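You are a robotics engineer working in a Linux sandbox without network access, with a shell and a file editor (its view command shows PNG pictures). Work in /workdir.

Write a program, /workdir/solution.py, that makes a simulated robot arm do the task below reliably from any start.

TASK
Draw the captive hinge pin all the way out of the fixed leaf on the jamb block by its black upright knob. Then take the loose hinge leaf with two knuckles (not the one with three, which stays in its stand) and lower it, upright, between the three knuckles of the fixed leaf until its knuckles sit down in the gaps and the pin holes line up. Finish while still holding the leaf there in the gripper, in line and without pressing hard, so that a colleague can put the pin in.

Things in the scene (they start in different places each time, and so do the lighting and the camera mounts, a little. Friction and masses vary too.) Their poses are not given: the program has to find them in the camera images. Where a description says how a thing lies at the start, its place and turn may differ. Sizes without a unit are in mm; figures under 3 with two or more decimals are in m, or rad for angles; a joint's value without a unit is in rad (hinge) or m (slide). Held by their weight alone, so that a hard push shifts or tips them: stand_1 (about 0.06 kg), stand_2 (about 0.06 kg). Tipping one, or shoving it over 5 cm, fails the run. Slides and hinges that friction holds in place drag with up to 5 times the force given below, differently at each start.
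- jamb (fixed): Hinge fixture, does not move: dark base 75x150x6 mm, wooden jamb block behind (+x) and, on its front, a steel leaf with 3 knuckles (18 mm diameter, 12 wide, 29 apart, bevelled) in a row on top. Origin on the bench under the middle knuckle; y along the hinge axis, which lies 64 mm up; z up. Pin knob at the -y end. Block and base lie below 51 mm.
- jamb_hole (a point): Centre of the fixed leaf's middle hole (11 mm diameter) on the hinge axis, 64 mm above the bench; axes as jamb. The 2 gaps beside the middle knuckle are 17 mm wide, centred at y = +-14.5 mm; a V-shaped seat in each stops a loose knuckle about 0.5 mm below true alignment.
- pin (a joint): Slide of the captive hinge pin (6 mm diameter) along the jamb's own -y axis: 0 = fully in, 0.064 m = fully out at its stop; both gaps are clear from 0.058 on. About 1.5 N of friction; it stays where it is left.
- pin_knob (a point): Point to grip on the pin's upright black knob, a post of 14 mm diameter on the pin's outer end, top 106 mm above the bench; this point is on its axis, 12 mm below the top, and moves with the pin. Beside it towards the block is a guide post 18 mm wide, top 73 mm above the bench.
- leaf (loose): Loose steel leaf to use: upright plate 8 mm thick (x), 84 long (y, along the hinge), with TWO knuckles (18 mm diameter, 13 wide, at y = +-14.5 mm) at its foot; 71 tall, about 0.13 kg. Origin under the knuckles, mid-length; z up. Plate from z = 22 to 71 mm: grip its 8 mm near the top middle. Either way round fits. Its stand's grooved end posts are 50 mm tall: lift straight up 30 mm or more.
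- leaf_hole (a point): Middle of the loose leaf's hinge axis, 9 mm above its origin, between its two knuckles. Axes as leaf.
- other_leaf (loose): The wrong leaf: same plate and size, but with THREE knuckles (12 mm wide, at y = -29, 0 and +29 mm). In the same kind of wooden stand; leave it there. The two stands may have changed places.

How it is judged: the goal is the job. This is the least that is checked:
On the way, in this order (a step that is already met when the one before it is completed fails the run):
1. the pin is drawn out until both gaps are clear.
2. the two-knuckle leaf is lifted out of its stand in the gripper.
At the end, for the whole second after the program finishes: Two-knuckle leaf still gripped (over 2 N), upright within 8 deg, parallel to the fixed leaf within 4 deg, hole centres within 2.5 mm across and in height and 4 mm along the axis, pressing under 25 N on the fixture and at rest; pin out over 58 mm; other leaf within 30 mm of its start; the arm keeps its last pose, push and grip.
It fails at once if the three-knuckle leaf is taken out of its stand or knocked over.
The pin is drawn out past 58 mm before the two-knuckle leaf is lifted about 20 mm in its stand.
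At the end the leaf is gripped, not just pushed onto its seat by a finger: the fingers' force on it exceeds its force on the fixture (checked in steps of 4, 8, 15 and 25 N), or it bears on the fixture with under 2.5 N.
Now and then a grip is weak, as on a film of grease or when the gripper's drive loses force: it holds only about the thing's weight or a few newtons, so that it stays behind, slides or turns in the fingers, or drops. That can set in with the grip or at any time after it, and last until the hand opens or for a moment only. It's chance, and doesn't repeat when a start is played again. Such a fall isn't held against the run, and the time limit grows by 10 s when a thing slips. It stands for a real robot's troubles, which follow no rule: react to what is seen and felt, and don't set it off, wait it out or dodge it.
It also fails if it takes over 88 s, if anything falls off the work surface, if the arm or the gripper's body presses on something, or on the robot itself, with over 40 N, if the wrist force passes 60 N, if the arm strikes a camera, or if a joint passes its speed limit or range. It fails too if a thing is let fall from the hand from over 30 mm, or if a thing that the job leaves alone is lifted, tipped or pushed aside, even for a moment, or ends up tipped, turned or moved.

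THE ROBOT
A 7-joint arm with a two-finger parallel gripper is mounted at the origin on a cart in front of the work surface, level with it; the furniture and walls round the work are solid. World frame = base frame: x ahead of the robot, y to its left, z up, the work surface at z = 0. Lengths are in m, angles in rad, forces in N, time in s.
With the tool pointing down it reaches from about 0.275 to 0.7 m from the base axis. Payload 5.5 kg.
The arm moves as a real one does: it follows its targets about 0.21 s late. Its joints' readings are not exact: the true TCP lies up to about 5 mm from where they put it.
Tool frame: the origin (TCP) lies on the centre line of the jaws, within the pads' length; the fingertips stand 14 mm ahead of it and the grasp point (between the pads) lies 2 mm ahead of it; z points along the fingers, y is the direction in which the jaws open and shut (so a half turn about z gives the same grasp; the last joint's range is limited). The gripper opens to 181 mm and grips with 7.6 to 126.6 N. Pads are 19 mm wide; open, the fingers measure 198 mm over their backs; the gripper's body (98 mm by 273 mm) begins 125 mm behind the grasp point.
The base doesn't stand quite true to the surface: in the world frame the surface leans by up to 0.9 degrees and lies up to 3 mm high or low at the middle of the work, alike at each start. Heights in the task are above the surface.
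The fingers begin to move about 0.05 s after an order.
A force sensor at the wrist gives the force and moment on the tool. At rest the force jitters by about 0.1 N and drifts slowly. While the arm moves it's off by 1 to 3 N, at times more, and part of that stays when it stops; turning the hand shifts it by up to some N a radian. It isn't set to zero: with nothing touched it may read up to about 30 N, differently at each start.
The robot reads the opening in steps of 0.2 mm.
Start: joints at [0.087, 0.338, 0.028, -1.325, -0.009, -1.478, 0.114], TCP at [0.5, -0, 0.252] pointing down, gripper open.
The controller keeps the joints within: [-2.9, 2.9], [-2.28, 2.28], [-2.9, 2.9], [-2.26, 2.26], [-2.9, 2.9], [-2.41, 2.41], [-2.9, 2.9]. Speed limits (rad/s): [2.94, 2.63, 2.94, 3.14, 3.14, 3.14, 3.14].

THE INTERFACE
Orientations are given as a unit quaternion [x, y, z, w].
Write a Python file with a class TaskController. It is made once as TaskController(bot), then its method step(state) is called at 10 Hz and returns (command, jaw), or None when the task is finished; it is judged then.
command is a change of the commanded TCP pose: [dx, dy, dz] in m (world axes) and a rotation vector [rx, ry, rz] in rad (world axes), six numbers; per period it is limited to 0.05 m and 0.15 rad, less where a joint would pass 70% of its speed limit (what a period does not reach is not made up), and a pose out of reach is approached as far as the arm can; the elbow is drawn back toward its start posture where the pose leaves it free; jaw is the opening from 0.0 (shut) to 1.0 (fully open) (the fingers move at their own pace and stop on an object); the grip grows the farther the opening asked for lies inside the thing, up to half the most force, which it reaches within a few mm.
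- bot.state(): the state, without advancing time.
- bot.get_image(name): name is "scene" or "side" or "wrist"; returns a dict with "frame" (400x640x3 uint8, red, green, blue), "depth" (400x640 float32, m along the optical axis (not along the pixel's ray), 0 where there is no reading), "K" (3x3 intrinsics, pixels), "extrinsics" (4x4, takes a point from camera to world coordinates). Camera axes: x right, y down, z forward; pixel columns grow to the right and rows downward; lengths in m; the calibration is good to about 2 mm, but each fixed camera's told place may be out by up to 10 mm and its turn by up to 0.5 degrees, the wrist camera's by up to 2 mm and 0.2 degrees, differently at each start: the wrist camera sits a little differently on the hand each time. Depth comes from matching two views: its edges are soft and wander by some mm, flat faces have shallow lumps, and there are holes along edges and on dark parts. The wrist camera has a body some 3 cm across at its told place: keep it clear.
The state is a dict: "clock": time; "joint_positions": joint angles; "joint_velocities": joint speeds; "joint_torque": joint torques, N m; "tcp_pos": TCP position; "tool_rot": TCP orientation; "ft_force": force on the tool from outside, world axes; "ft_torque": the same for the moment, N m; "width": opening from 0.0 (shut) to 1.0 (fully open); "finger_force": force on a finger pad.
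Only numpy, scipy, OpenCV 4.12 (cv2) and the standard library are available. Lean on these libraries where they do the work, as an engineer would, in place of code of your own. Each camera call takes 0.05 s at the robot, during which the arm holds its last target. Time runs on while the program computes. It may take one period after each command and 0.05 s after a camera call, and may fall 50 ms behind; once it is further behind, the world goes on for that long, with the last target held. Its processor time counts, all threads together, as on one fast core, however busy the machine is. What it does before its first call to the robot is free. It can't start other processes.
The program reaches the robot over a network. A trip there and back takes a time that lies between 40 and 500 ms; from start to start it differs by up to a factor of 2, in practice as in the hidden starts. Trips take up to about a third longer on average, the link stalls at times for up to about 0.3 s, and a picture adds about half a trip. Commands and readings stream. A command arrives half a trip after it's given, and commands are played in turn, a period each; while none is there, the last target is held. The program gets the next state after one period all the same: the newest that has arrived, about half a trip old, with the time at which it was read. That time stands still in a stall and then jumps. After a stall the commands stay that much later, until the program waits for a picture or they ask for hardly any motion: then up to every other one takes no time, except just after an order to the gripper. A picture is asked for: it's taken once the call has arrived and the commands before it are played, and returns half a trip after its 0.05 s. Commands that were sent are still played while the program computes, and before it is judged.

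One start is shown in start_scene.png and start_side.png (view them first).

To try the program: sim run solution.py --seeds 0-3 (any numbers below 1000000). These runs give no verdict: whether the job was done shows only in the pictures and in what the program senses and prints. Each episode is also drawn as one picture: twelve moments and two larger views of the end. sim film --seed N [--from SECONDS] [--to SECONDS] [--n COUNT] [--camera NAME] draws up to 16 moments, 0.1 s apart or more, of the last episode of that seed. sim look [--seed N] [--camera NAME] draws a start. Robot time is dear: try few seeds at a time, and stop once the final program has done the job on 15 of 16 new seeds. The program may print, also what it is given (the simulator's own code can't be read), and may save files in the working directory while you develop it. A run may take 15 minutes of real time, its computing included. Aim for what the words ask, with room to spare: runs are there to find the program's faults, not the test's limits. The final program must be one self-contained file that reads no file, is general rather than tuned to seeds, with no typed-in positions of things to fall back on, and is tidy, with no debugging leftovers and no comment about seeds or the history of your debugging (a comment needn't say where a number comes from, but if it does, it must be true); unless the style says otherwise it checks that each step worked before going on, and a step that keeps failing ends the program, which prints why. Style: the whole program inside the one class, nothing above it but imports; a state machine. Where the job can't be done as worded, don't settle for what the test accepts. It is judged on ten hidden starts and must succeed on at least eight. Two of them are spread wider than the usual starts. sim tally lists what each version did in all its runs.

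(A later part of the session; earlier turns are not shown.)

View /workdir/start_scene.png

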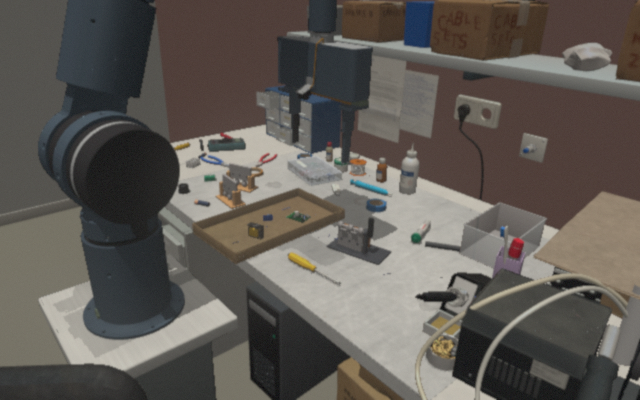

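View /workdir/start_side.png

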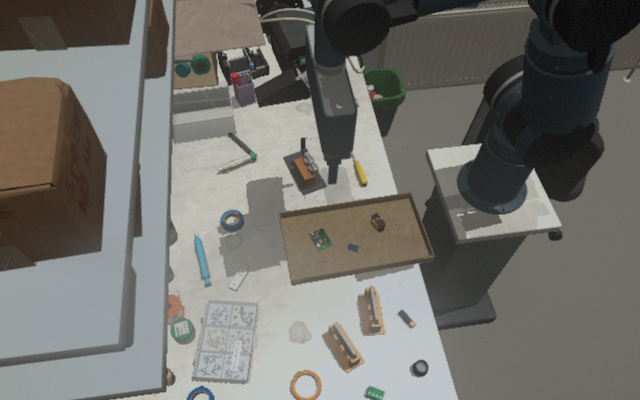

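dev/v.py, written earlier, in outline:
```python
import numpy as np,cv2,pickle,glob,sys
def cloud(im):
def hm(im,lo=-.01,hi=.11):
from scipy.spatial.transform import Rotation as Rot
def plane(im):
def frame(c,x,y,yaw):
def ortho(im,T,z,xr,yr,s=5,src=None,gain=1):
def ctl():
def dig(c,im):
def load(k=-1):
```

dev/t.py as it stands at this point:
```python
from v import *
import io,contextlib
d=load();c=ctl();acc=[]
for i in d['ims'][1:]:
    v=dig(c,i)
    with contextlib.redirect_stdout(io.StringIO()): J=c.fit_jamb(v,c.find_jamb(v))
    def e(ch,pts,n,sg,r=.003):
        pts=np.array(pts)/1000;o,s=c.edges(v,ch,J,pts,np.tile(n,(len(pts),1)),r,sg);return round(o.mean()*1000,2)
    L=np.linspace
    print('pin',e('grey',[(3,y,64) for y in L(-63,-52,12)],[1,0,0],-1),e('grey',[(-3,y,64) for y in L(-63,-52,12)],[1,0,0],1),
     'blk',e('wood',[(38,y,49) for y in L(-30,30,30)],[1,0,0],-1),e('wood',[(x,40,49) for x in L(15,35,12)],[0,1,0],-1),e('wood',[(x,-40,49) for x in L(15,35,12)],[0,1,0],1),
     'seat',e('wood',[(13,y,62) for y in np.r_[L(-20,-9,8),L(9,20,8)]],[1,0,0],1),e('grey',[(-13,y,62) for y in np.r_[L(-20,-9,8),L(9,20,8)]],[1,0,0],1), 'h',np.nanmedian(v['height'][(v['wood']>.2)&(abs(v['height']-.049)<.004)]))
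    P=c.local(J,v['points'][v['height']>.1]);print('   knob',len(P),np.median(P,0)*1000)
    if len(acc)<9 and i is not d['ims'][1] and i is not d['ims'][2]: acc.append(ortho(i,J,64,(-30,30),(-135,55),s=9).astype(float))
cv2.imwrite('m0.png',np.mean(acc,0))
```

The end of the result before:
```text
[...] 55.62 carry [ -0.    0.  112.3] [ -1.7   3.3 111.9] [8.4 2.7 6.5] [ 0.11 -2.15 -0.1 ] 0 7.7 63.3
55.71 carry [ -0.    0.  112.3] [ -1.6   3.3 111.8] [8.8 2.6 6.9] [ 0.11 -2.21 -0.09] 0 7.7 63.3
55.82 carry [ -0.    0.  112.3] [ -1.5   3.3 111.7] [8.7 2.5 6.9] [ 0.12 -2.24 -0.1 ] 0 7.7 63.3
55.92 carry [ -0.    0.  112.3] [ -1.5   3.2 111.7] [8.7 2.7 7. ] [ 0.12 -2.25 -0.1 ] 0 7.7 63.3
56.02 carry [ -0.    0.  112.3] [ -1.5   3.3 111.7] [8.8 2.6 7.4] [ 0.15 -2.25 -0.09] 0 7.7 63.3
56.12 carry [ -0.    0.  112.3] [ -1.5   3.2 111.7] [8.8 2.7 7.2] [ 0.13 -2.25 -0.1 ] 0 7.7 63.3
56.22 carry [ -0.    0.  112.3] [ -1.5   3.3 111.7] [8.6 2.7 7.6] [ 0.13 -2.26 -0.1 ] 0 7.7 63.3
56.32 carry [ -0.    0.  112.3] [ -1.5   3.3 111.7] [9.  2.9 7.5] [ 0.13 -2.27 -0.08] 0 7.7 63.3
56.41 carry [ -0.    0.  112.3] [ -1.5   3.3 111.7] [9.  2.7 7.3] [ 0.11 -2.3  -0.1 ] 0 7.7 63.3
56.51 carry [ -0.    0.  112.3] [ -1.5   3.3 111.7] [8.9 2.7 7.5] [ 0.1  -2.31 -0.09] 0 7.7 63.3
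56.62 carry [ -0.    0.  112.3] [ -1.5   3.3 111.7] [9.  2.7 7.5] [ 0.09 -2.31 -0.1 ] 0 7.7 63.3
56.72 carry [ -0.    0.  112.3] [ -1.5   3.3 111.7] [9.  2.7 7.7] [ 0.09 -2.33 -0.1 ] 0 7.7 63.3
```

```bash
cd /workdir; grep choose log.txt | awk 'NR%3==0'; python3 -c "
import sys;sys.path.insert(0,'dev')
from v import *
d=load();I=d['ims'];print([(i['phase'],round(i['state']['clock'],1)) for i in I])
f=lambda i,r=(60,300),c=(200,440):cv2.resize(np.vstack([np.clip(i['frame'][...,::-1]*1.4,0,255).astype('u1')[r[0]:r[1],c[0]:c[1]],hm(i,0,.2)[r[0]:r[1],c[0]:c[1]]]),None,fx=2,fy=2,interpolation=cv2.INTER_NEAREST)
cv2.imwrite('m0.png',np.vstack([np.hstack([f(I[3],c=(100,340)),f(I[4],c=(100,340)),f(I[5]),f(I[6])]),np.hstack([f(i) for i in I[7:11]])]))
for st,tg,j,p in d['log']:
  if p=='choose_leaf' and int(st['clock']*10)%5==0:print(st['joint_positions'],tg[:3,3])
"
```

View /workdir/m0.png

```text
18.14 choose_le [   4.6 -142.8  147.6] [   0.1 -153.6  148.1] [ 1.7  2.4 -2.9] [-0.04  0.01 -0.02] 181 108.7 0.0
18.44 choose_le [  17.9 -113.5  147.7] [   0.1 -153.6  148.1] [ 1.7  2.6 -2.4] [-0.02  0.03 -0.02] 181 134.0 0.0
18.74 choose_le [ 37.9 -69.3 147.9] [   4.9 -142.6  146.4] [ 0.8  1.8 -2.6] [-0.07  0.03 -0.01] 181 180.3 0.0
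19.04 choose_le [ 63.  -13.8 148.1] [  19.6 -112.   148.5] [ 0.8  1.7 -2.7] [-0.06  0.03 -0.02] 181 181.0 0.0
19.34 choose_le [ 91.5  49.1 148.3] [ 39.5 -67.6 148.5] [ 1.2  2.1 -3.1] [-0.06  0.01 -0.02] 181 181.0 0.0
19.63 choose_le [121.6 115.8 148.6] [ 63.8 -14.1 148.9] [ 1.   1.6 -2.4] [-0.04  0.01 -0.02] 181 181.0 0.0
19.93 choose_le [151.8 182.5 148.8] [ 90.9  46.9 149.4] [ 1.3  1.8 -3.1] [-0.02  0.01 -0.01] 181 181.0 0.0
20.24 choose_le [180.3 245.5 149.1] [120.1 115.7 149.4] [ 2.4  2.9 -2.4] [-0.03 -0.01 -0.02] 181 181.0 0.0
20.54 choose_le [205.3 301.  149.3] [150.1 182.2 151. ] [ 2.3  2.5 -1.9] [-0.02  0.01 -0.02] 181 181.0 0.0
20.84 choose_le [225.4 345.2 149.5] [178.4 244.7 151.2] [ 1.9  1.7 -2.3] [-0.02  0.01 -0.03] 181 181.0 0.0
21.14 choose_le [238.6 374.5 149.6] [203.4 299.9 151.4] [ 1.7  2.5 -3.6] [-0.    0.01 -0.02] 181 181.0 0.0
21.43 choose_le [243.4 385.1 149.6] [223.2 342.3 151.7] [ 2.1  2.  -2.2] [-0.01  0.   -0.01] 181 181.0 0.0
21.73 choose_le [243.4 385.1 149.6] [237.6 372.2 149.6] [ 1.8  1.7 -1.7] [ 0.    0.   -0.02] 181 181.0 0.0
22.04 choose_le [243.4 385.1 149.6] [243.  383.7 149.9] [ 2.   2.1 -2.8] [-0.01  0.   -0.02] 181 181.0 0.0
22.84 choose_le [262.1 358.8 149.6] [243.9 384.4 150.1] [ 1.9  2.4 -2.4] [-0.01  0.01 -0.02] 181 181.0 0.0
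23.14 choose_le [299.6 306.2 149.6] [244.6 384.6 150.5] [ 1.4  2.4 -2.8] [-0.02  0.06 -0.01] 181 181.0 0.0
23.44 choose_le [327.7 266.8 149.6] [263.8 356.9 151.6] [ 1.2  2.  -3. ] [-0.02  0.05 -0.  ] 181 181.0 0.0
23.74 choose_le [330.1 263.4 149.6] [300.8 306.8 152.6] [ 2.   0.4 -3.2] [-0.02 -0.01 -0.01] 181 181.0 0.0
24.04 choose_le [330.1 263.4 149.6] [323.8 274.6 143.7] [ 3.   0.4 -3.6] [-0.1  -0.02 -0.03] 181 181.0 0.0
24.34 choose_le [330.1 263.4 149.6] [324.4 266.5 143.4] [ 2.1 -0.7 -2.9] [-0.09  0.07 -0.03] 181 181.0 0.0
24.64 choose_le [330.1 263.4 149.6] [326.6 266.8 148.3] [ 2.7  0.7 -2.9] [-0.03  0.01 -0.02] 181 181.0 0.0
24.94 choose_le [330.1 263.4 149.6] [326.8 266.8 148.1] [ 2.6  0.7 -2.9] [-0.03  0.02 -0.03] 181 181.0 0.0
25.24 choose_le [330.1 263.4 149.6] [327.  266.8 148.3] [ 2.7  0.6 -2.7] [-0.02  0.02 -0.03] 181 181.0 0.0
25.54 choose_le [330.1 263.4 149.6] [327.  266.8 148.4] [ 2.6  0.6 -2.8] [-0.02  0.01 -0.02] 181 181.0 0.0
25.84 choose_le [330.1 263.4 149.6] [327.  266.8 148.4] [ 2.7  0.7 -2.9] [-0.02  0.02 -0.03] 181 181.0 0.0
[('survey', 0.5), ('inspect_pin', 5.7), ('inspect_pin', 17.9), ('choose_leaf', 22.6), ('choose_leaf', 26.6), ('grasp_leaf', 30.5), ('grasp_leaf', 37.8), ('grasp_leaf', 39.9), ('grasp_leaf', 44.8), ('carry', 51.0), ('carry', 57.2)]
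[-0.488   0.6472  0.1196 -1.1169 -0.0762 -1.3824 -2.2689] [ 0.5399 -0.2987  0.15  ]
[-0.4877  0.6472  0.1196 -1.1169 -0.0763 -1.3824 -2.2661] [ 0.5456 -0.2459  0.15  ]
[-0.4131  0.6086  0.1099 -1.1847 -0.0678 -1.3527 -2.1975] [ 0.5556 -0.1516  0.15  ]
[-0.2639  0.5565  0.0973 -1.275  -0.0551 -1.3143 -2.0502] [ 0.5681 -0.0346  0.15  ]
[-0.0745  0.5295  0.0969 -1.3187 -0.0534 -1.2978 -1.8464] [0.581  0.0862 0.15  ]
[ 0.1206  0.5456  0.1256 -1.2859 -0.0645 -1.312  -1.6175] [0.5923 0.1919 0.15  ]
[ 0.2751  0.6161  0.1689 -1.1623 -0.0959 -1.369  -1.4248] [0.5999 0.2636 0.15  ]
[ 0.3723  0.7013  0.2153 -1.0089 -0.1364 -1.4431 -1.301 ] [0.6021 0.2837 0.15  ]
[ 0.4116  0.748   0.2361 -0.9247 -0.1571 -1.4847 -1.2549] [0.6021 0.2837 0.15  ]
[ 0.4166  0.7516  0.2304 -0.9176 -0.1547 -1.4871 -1.254 ] [0.6623 0.2395 0.15  ]
[ 0.3605  0.8385  0.2449 -0.745  -0.1794 -1.5741 -1.2114] [0.7225 0.1953 0.15  ]
[ 0.2572  1.0601  0.6001 -0.2717 -0.5394 -1.8605 -1.1439] [0.7225 0.1953 0.15  ]
[ 0.1818  1.0235  0.7946 -0.3546 -0.6834 -1.8608 -1.0882] [0.7225 0.1953 0.15  ]
[ 0.1627  1.0101  0.8256 -0.393  -0.7    -1.8494 -1.0726] [0.7225 0.1953 0.15  ]
[ 0.1563  1.0062  0.8364 -0.4047 -0.7058 -1.8465 -1.0675] [0.7225 0.1953 0.15  ]
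[ 0.1538  1.0048  0.8408 -0.4093 -0.7082 -1.8455 -1.0655] [0.7225 0.1953 0.15  ]
```

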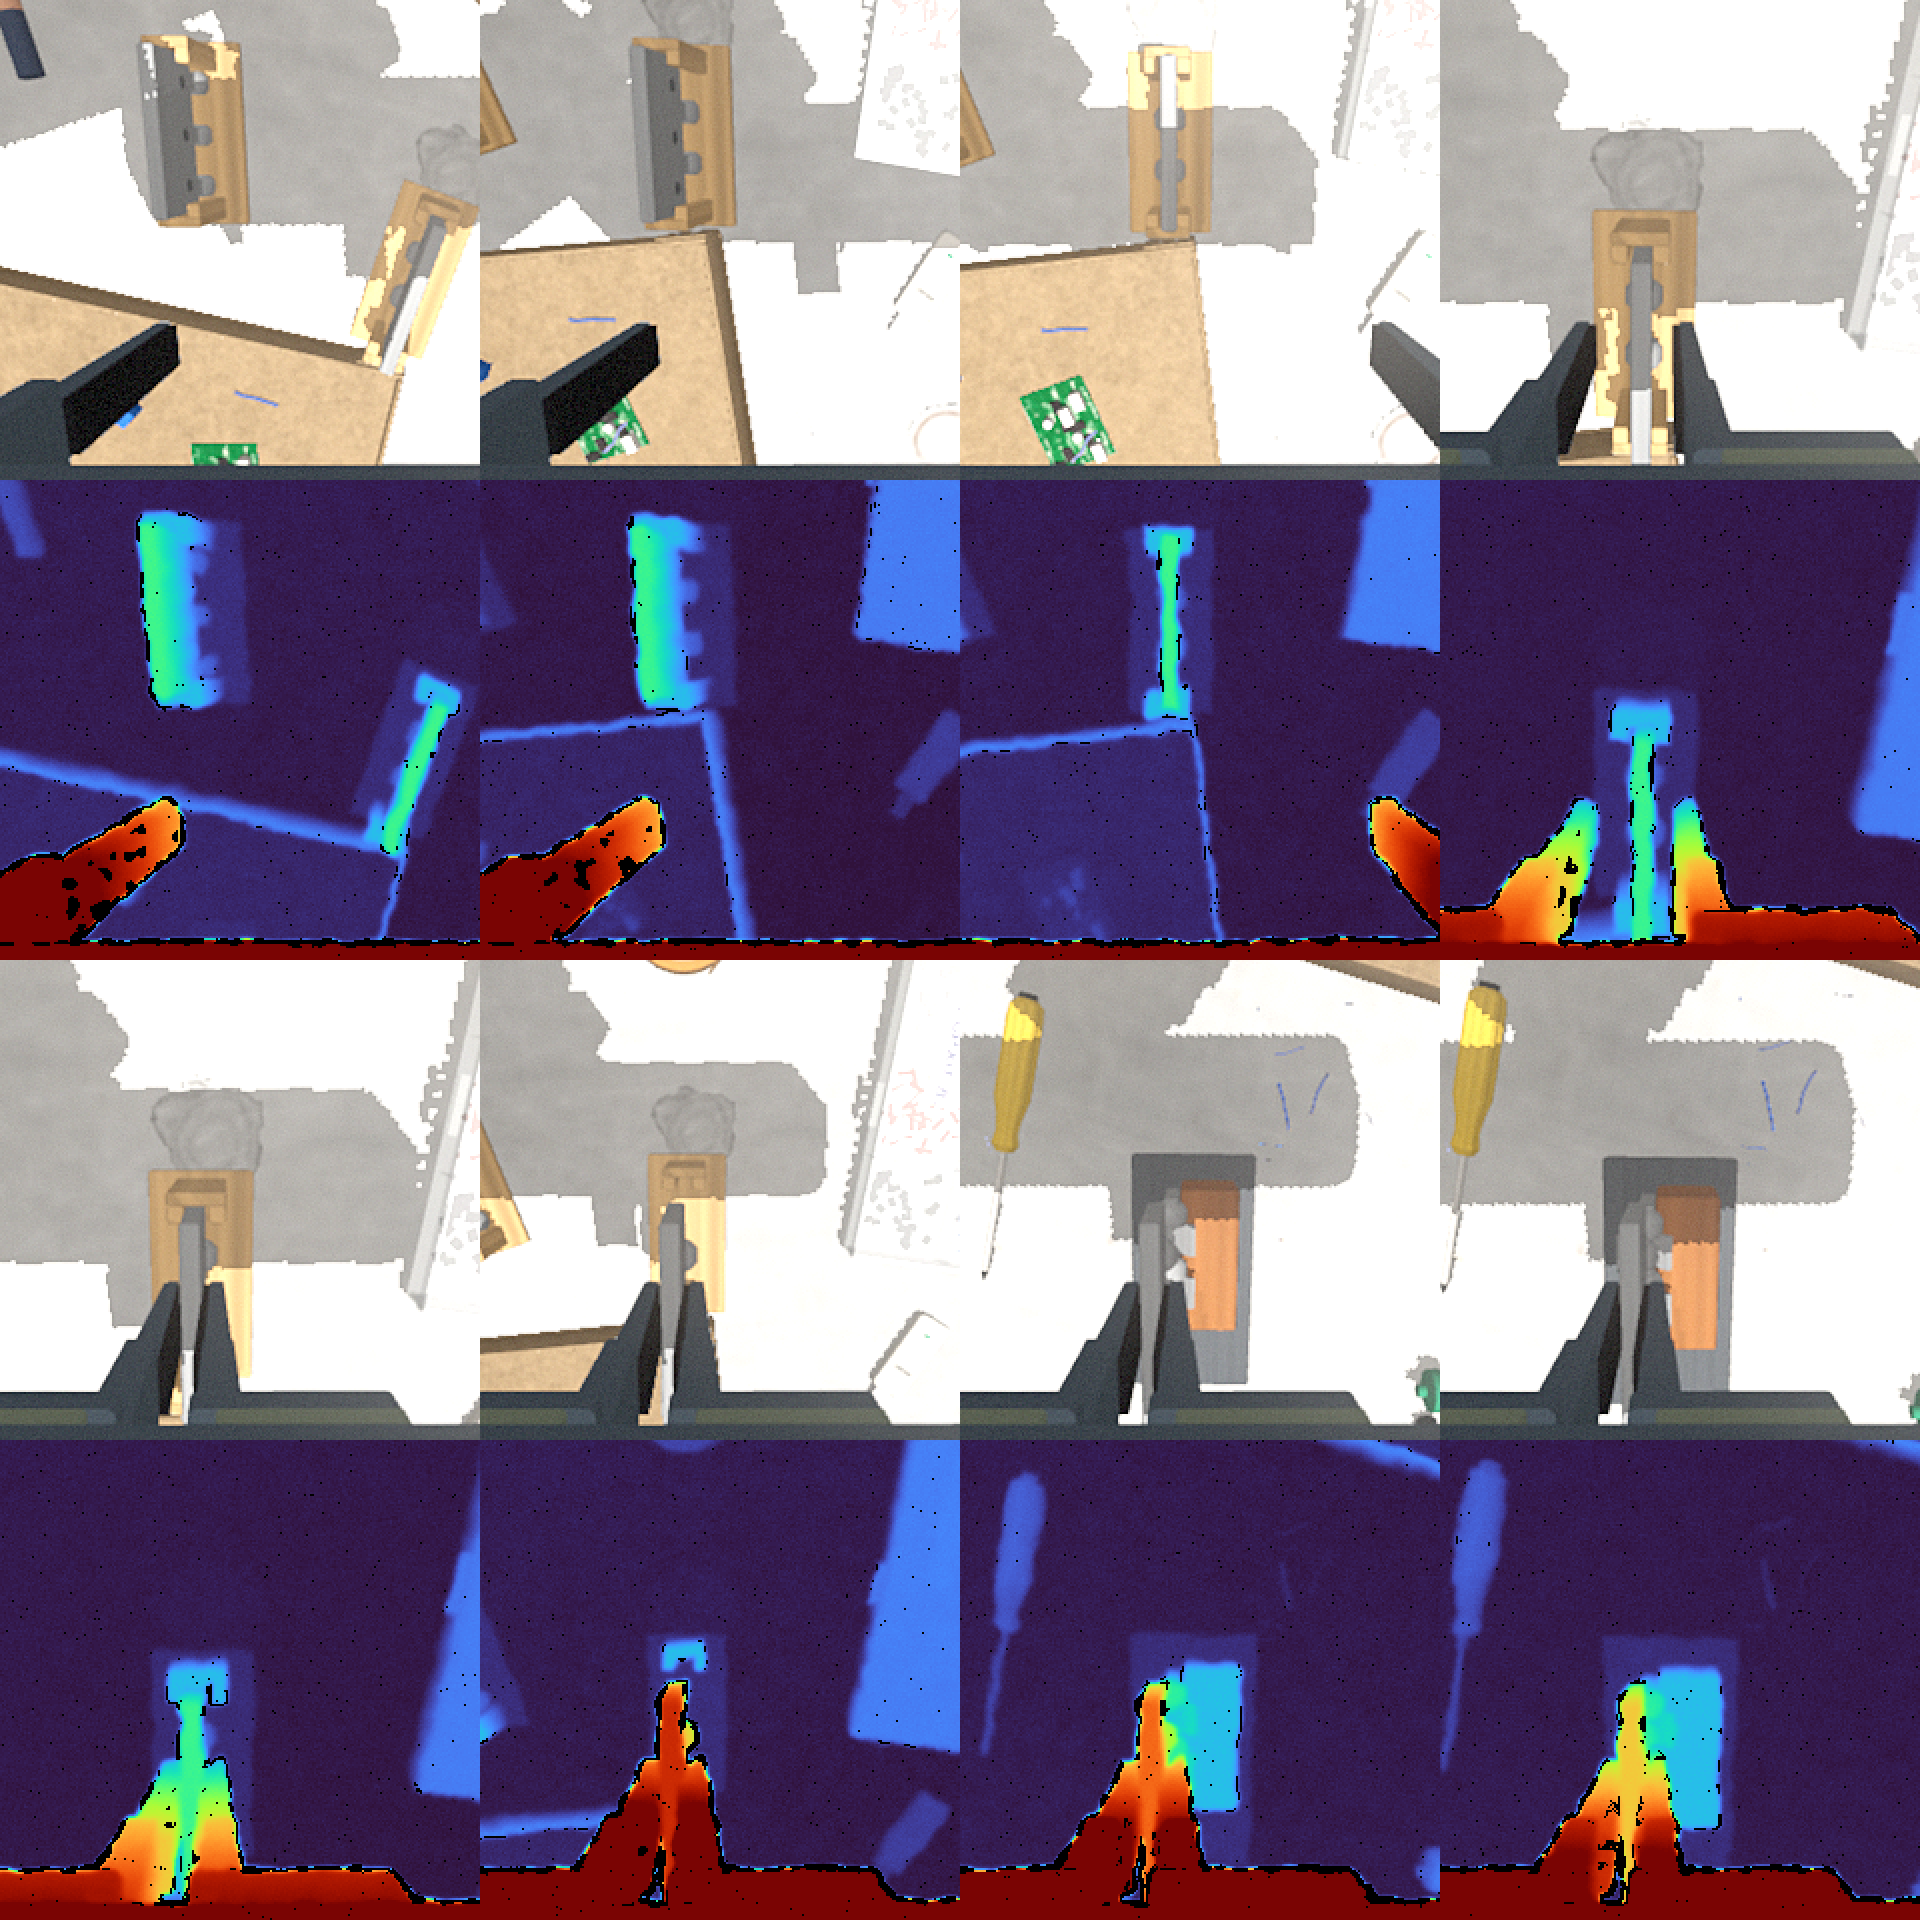

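```bash
cd /workdir; cat > dev/t.py <<'E'
from v import *
d=load();c=ctl();I=d['ims'];out=[]
for i in I[7:11]:
    v=dig(c,i);T=c.tool();P=c.local(T,v['points'][v['depth']>0])*1000
    P=P[(abs(P[:,1])<2.5)&(abs(P[:,0])<60)&(abs(P[:,2])<70)]
    im=np.full((700,840,3),255,'u1')
    for x in range(-60,61,10):cv2.line(im,((x+60)*7,0),((x+60)*7,700),(200,200,200) if x else (0,0,255))
    for z in range(-30,71,10):cv2.line(im,(0,(z+30)*7),(840,(z+30)*7),(200,200,200) if z else (0,0,255))
    for p in P:cv2.circle(im,(int((p[0]+60)*7),int((p[2]+30)*7)),1,(0,0,0),-1)
    out.append(im)
    if i['phase']=='carry':
        J=c.fit_jamb(v,d['jamb']);print(c.difference(J,d['jamb']))
cv2.imwrite('m0.png',np.vstack([np.hstack(out[:2]),np.hstack(out[2:])]))
print(c.local(I[6]['leaf'],I[7]['state']['tcp_pos']))
E
python3 dev/t.py
```

View /workdir/m0.png

```text
fit [ 1.4   2.37  1.06 -0.56] 109 0.17196006705942168
fit [ 0.02  0.08  1.38 -0.63] 103 0.19396617396002677
fit [-0.   -0.01  0.02 -0.64] 102 0.13892014338328604
[ 0.0006  0.0028 -0.      0.      0.      0.0025]
fit [ 1.27  1.98 -3.44 -0.28] 121 0.2961312357993126
fit [ 0.07  0.11  3.4  -0.42] 102 0.15509757034467028
fit [-0.03  0.05 -0.02 -0.42] 99 0.12631084463770517
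[ 0.0006  0.0024 -0.     -0.     -0.     -0.0001]
[-0.0041  0.0021 -0.0152]
```

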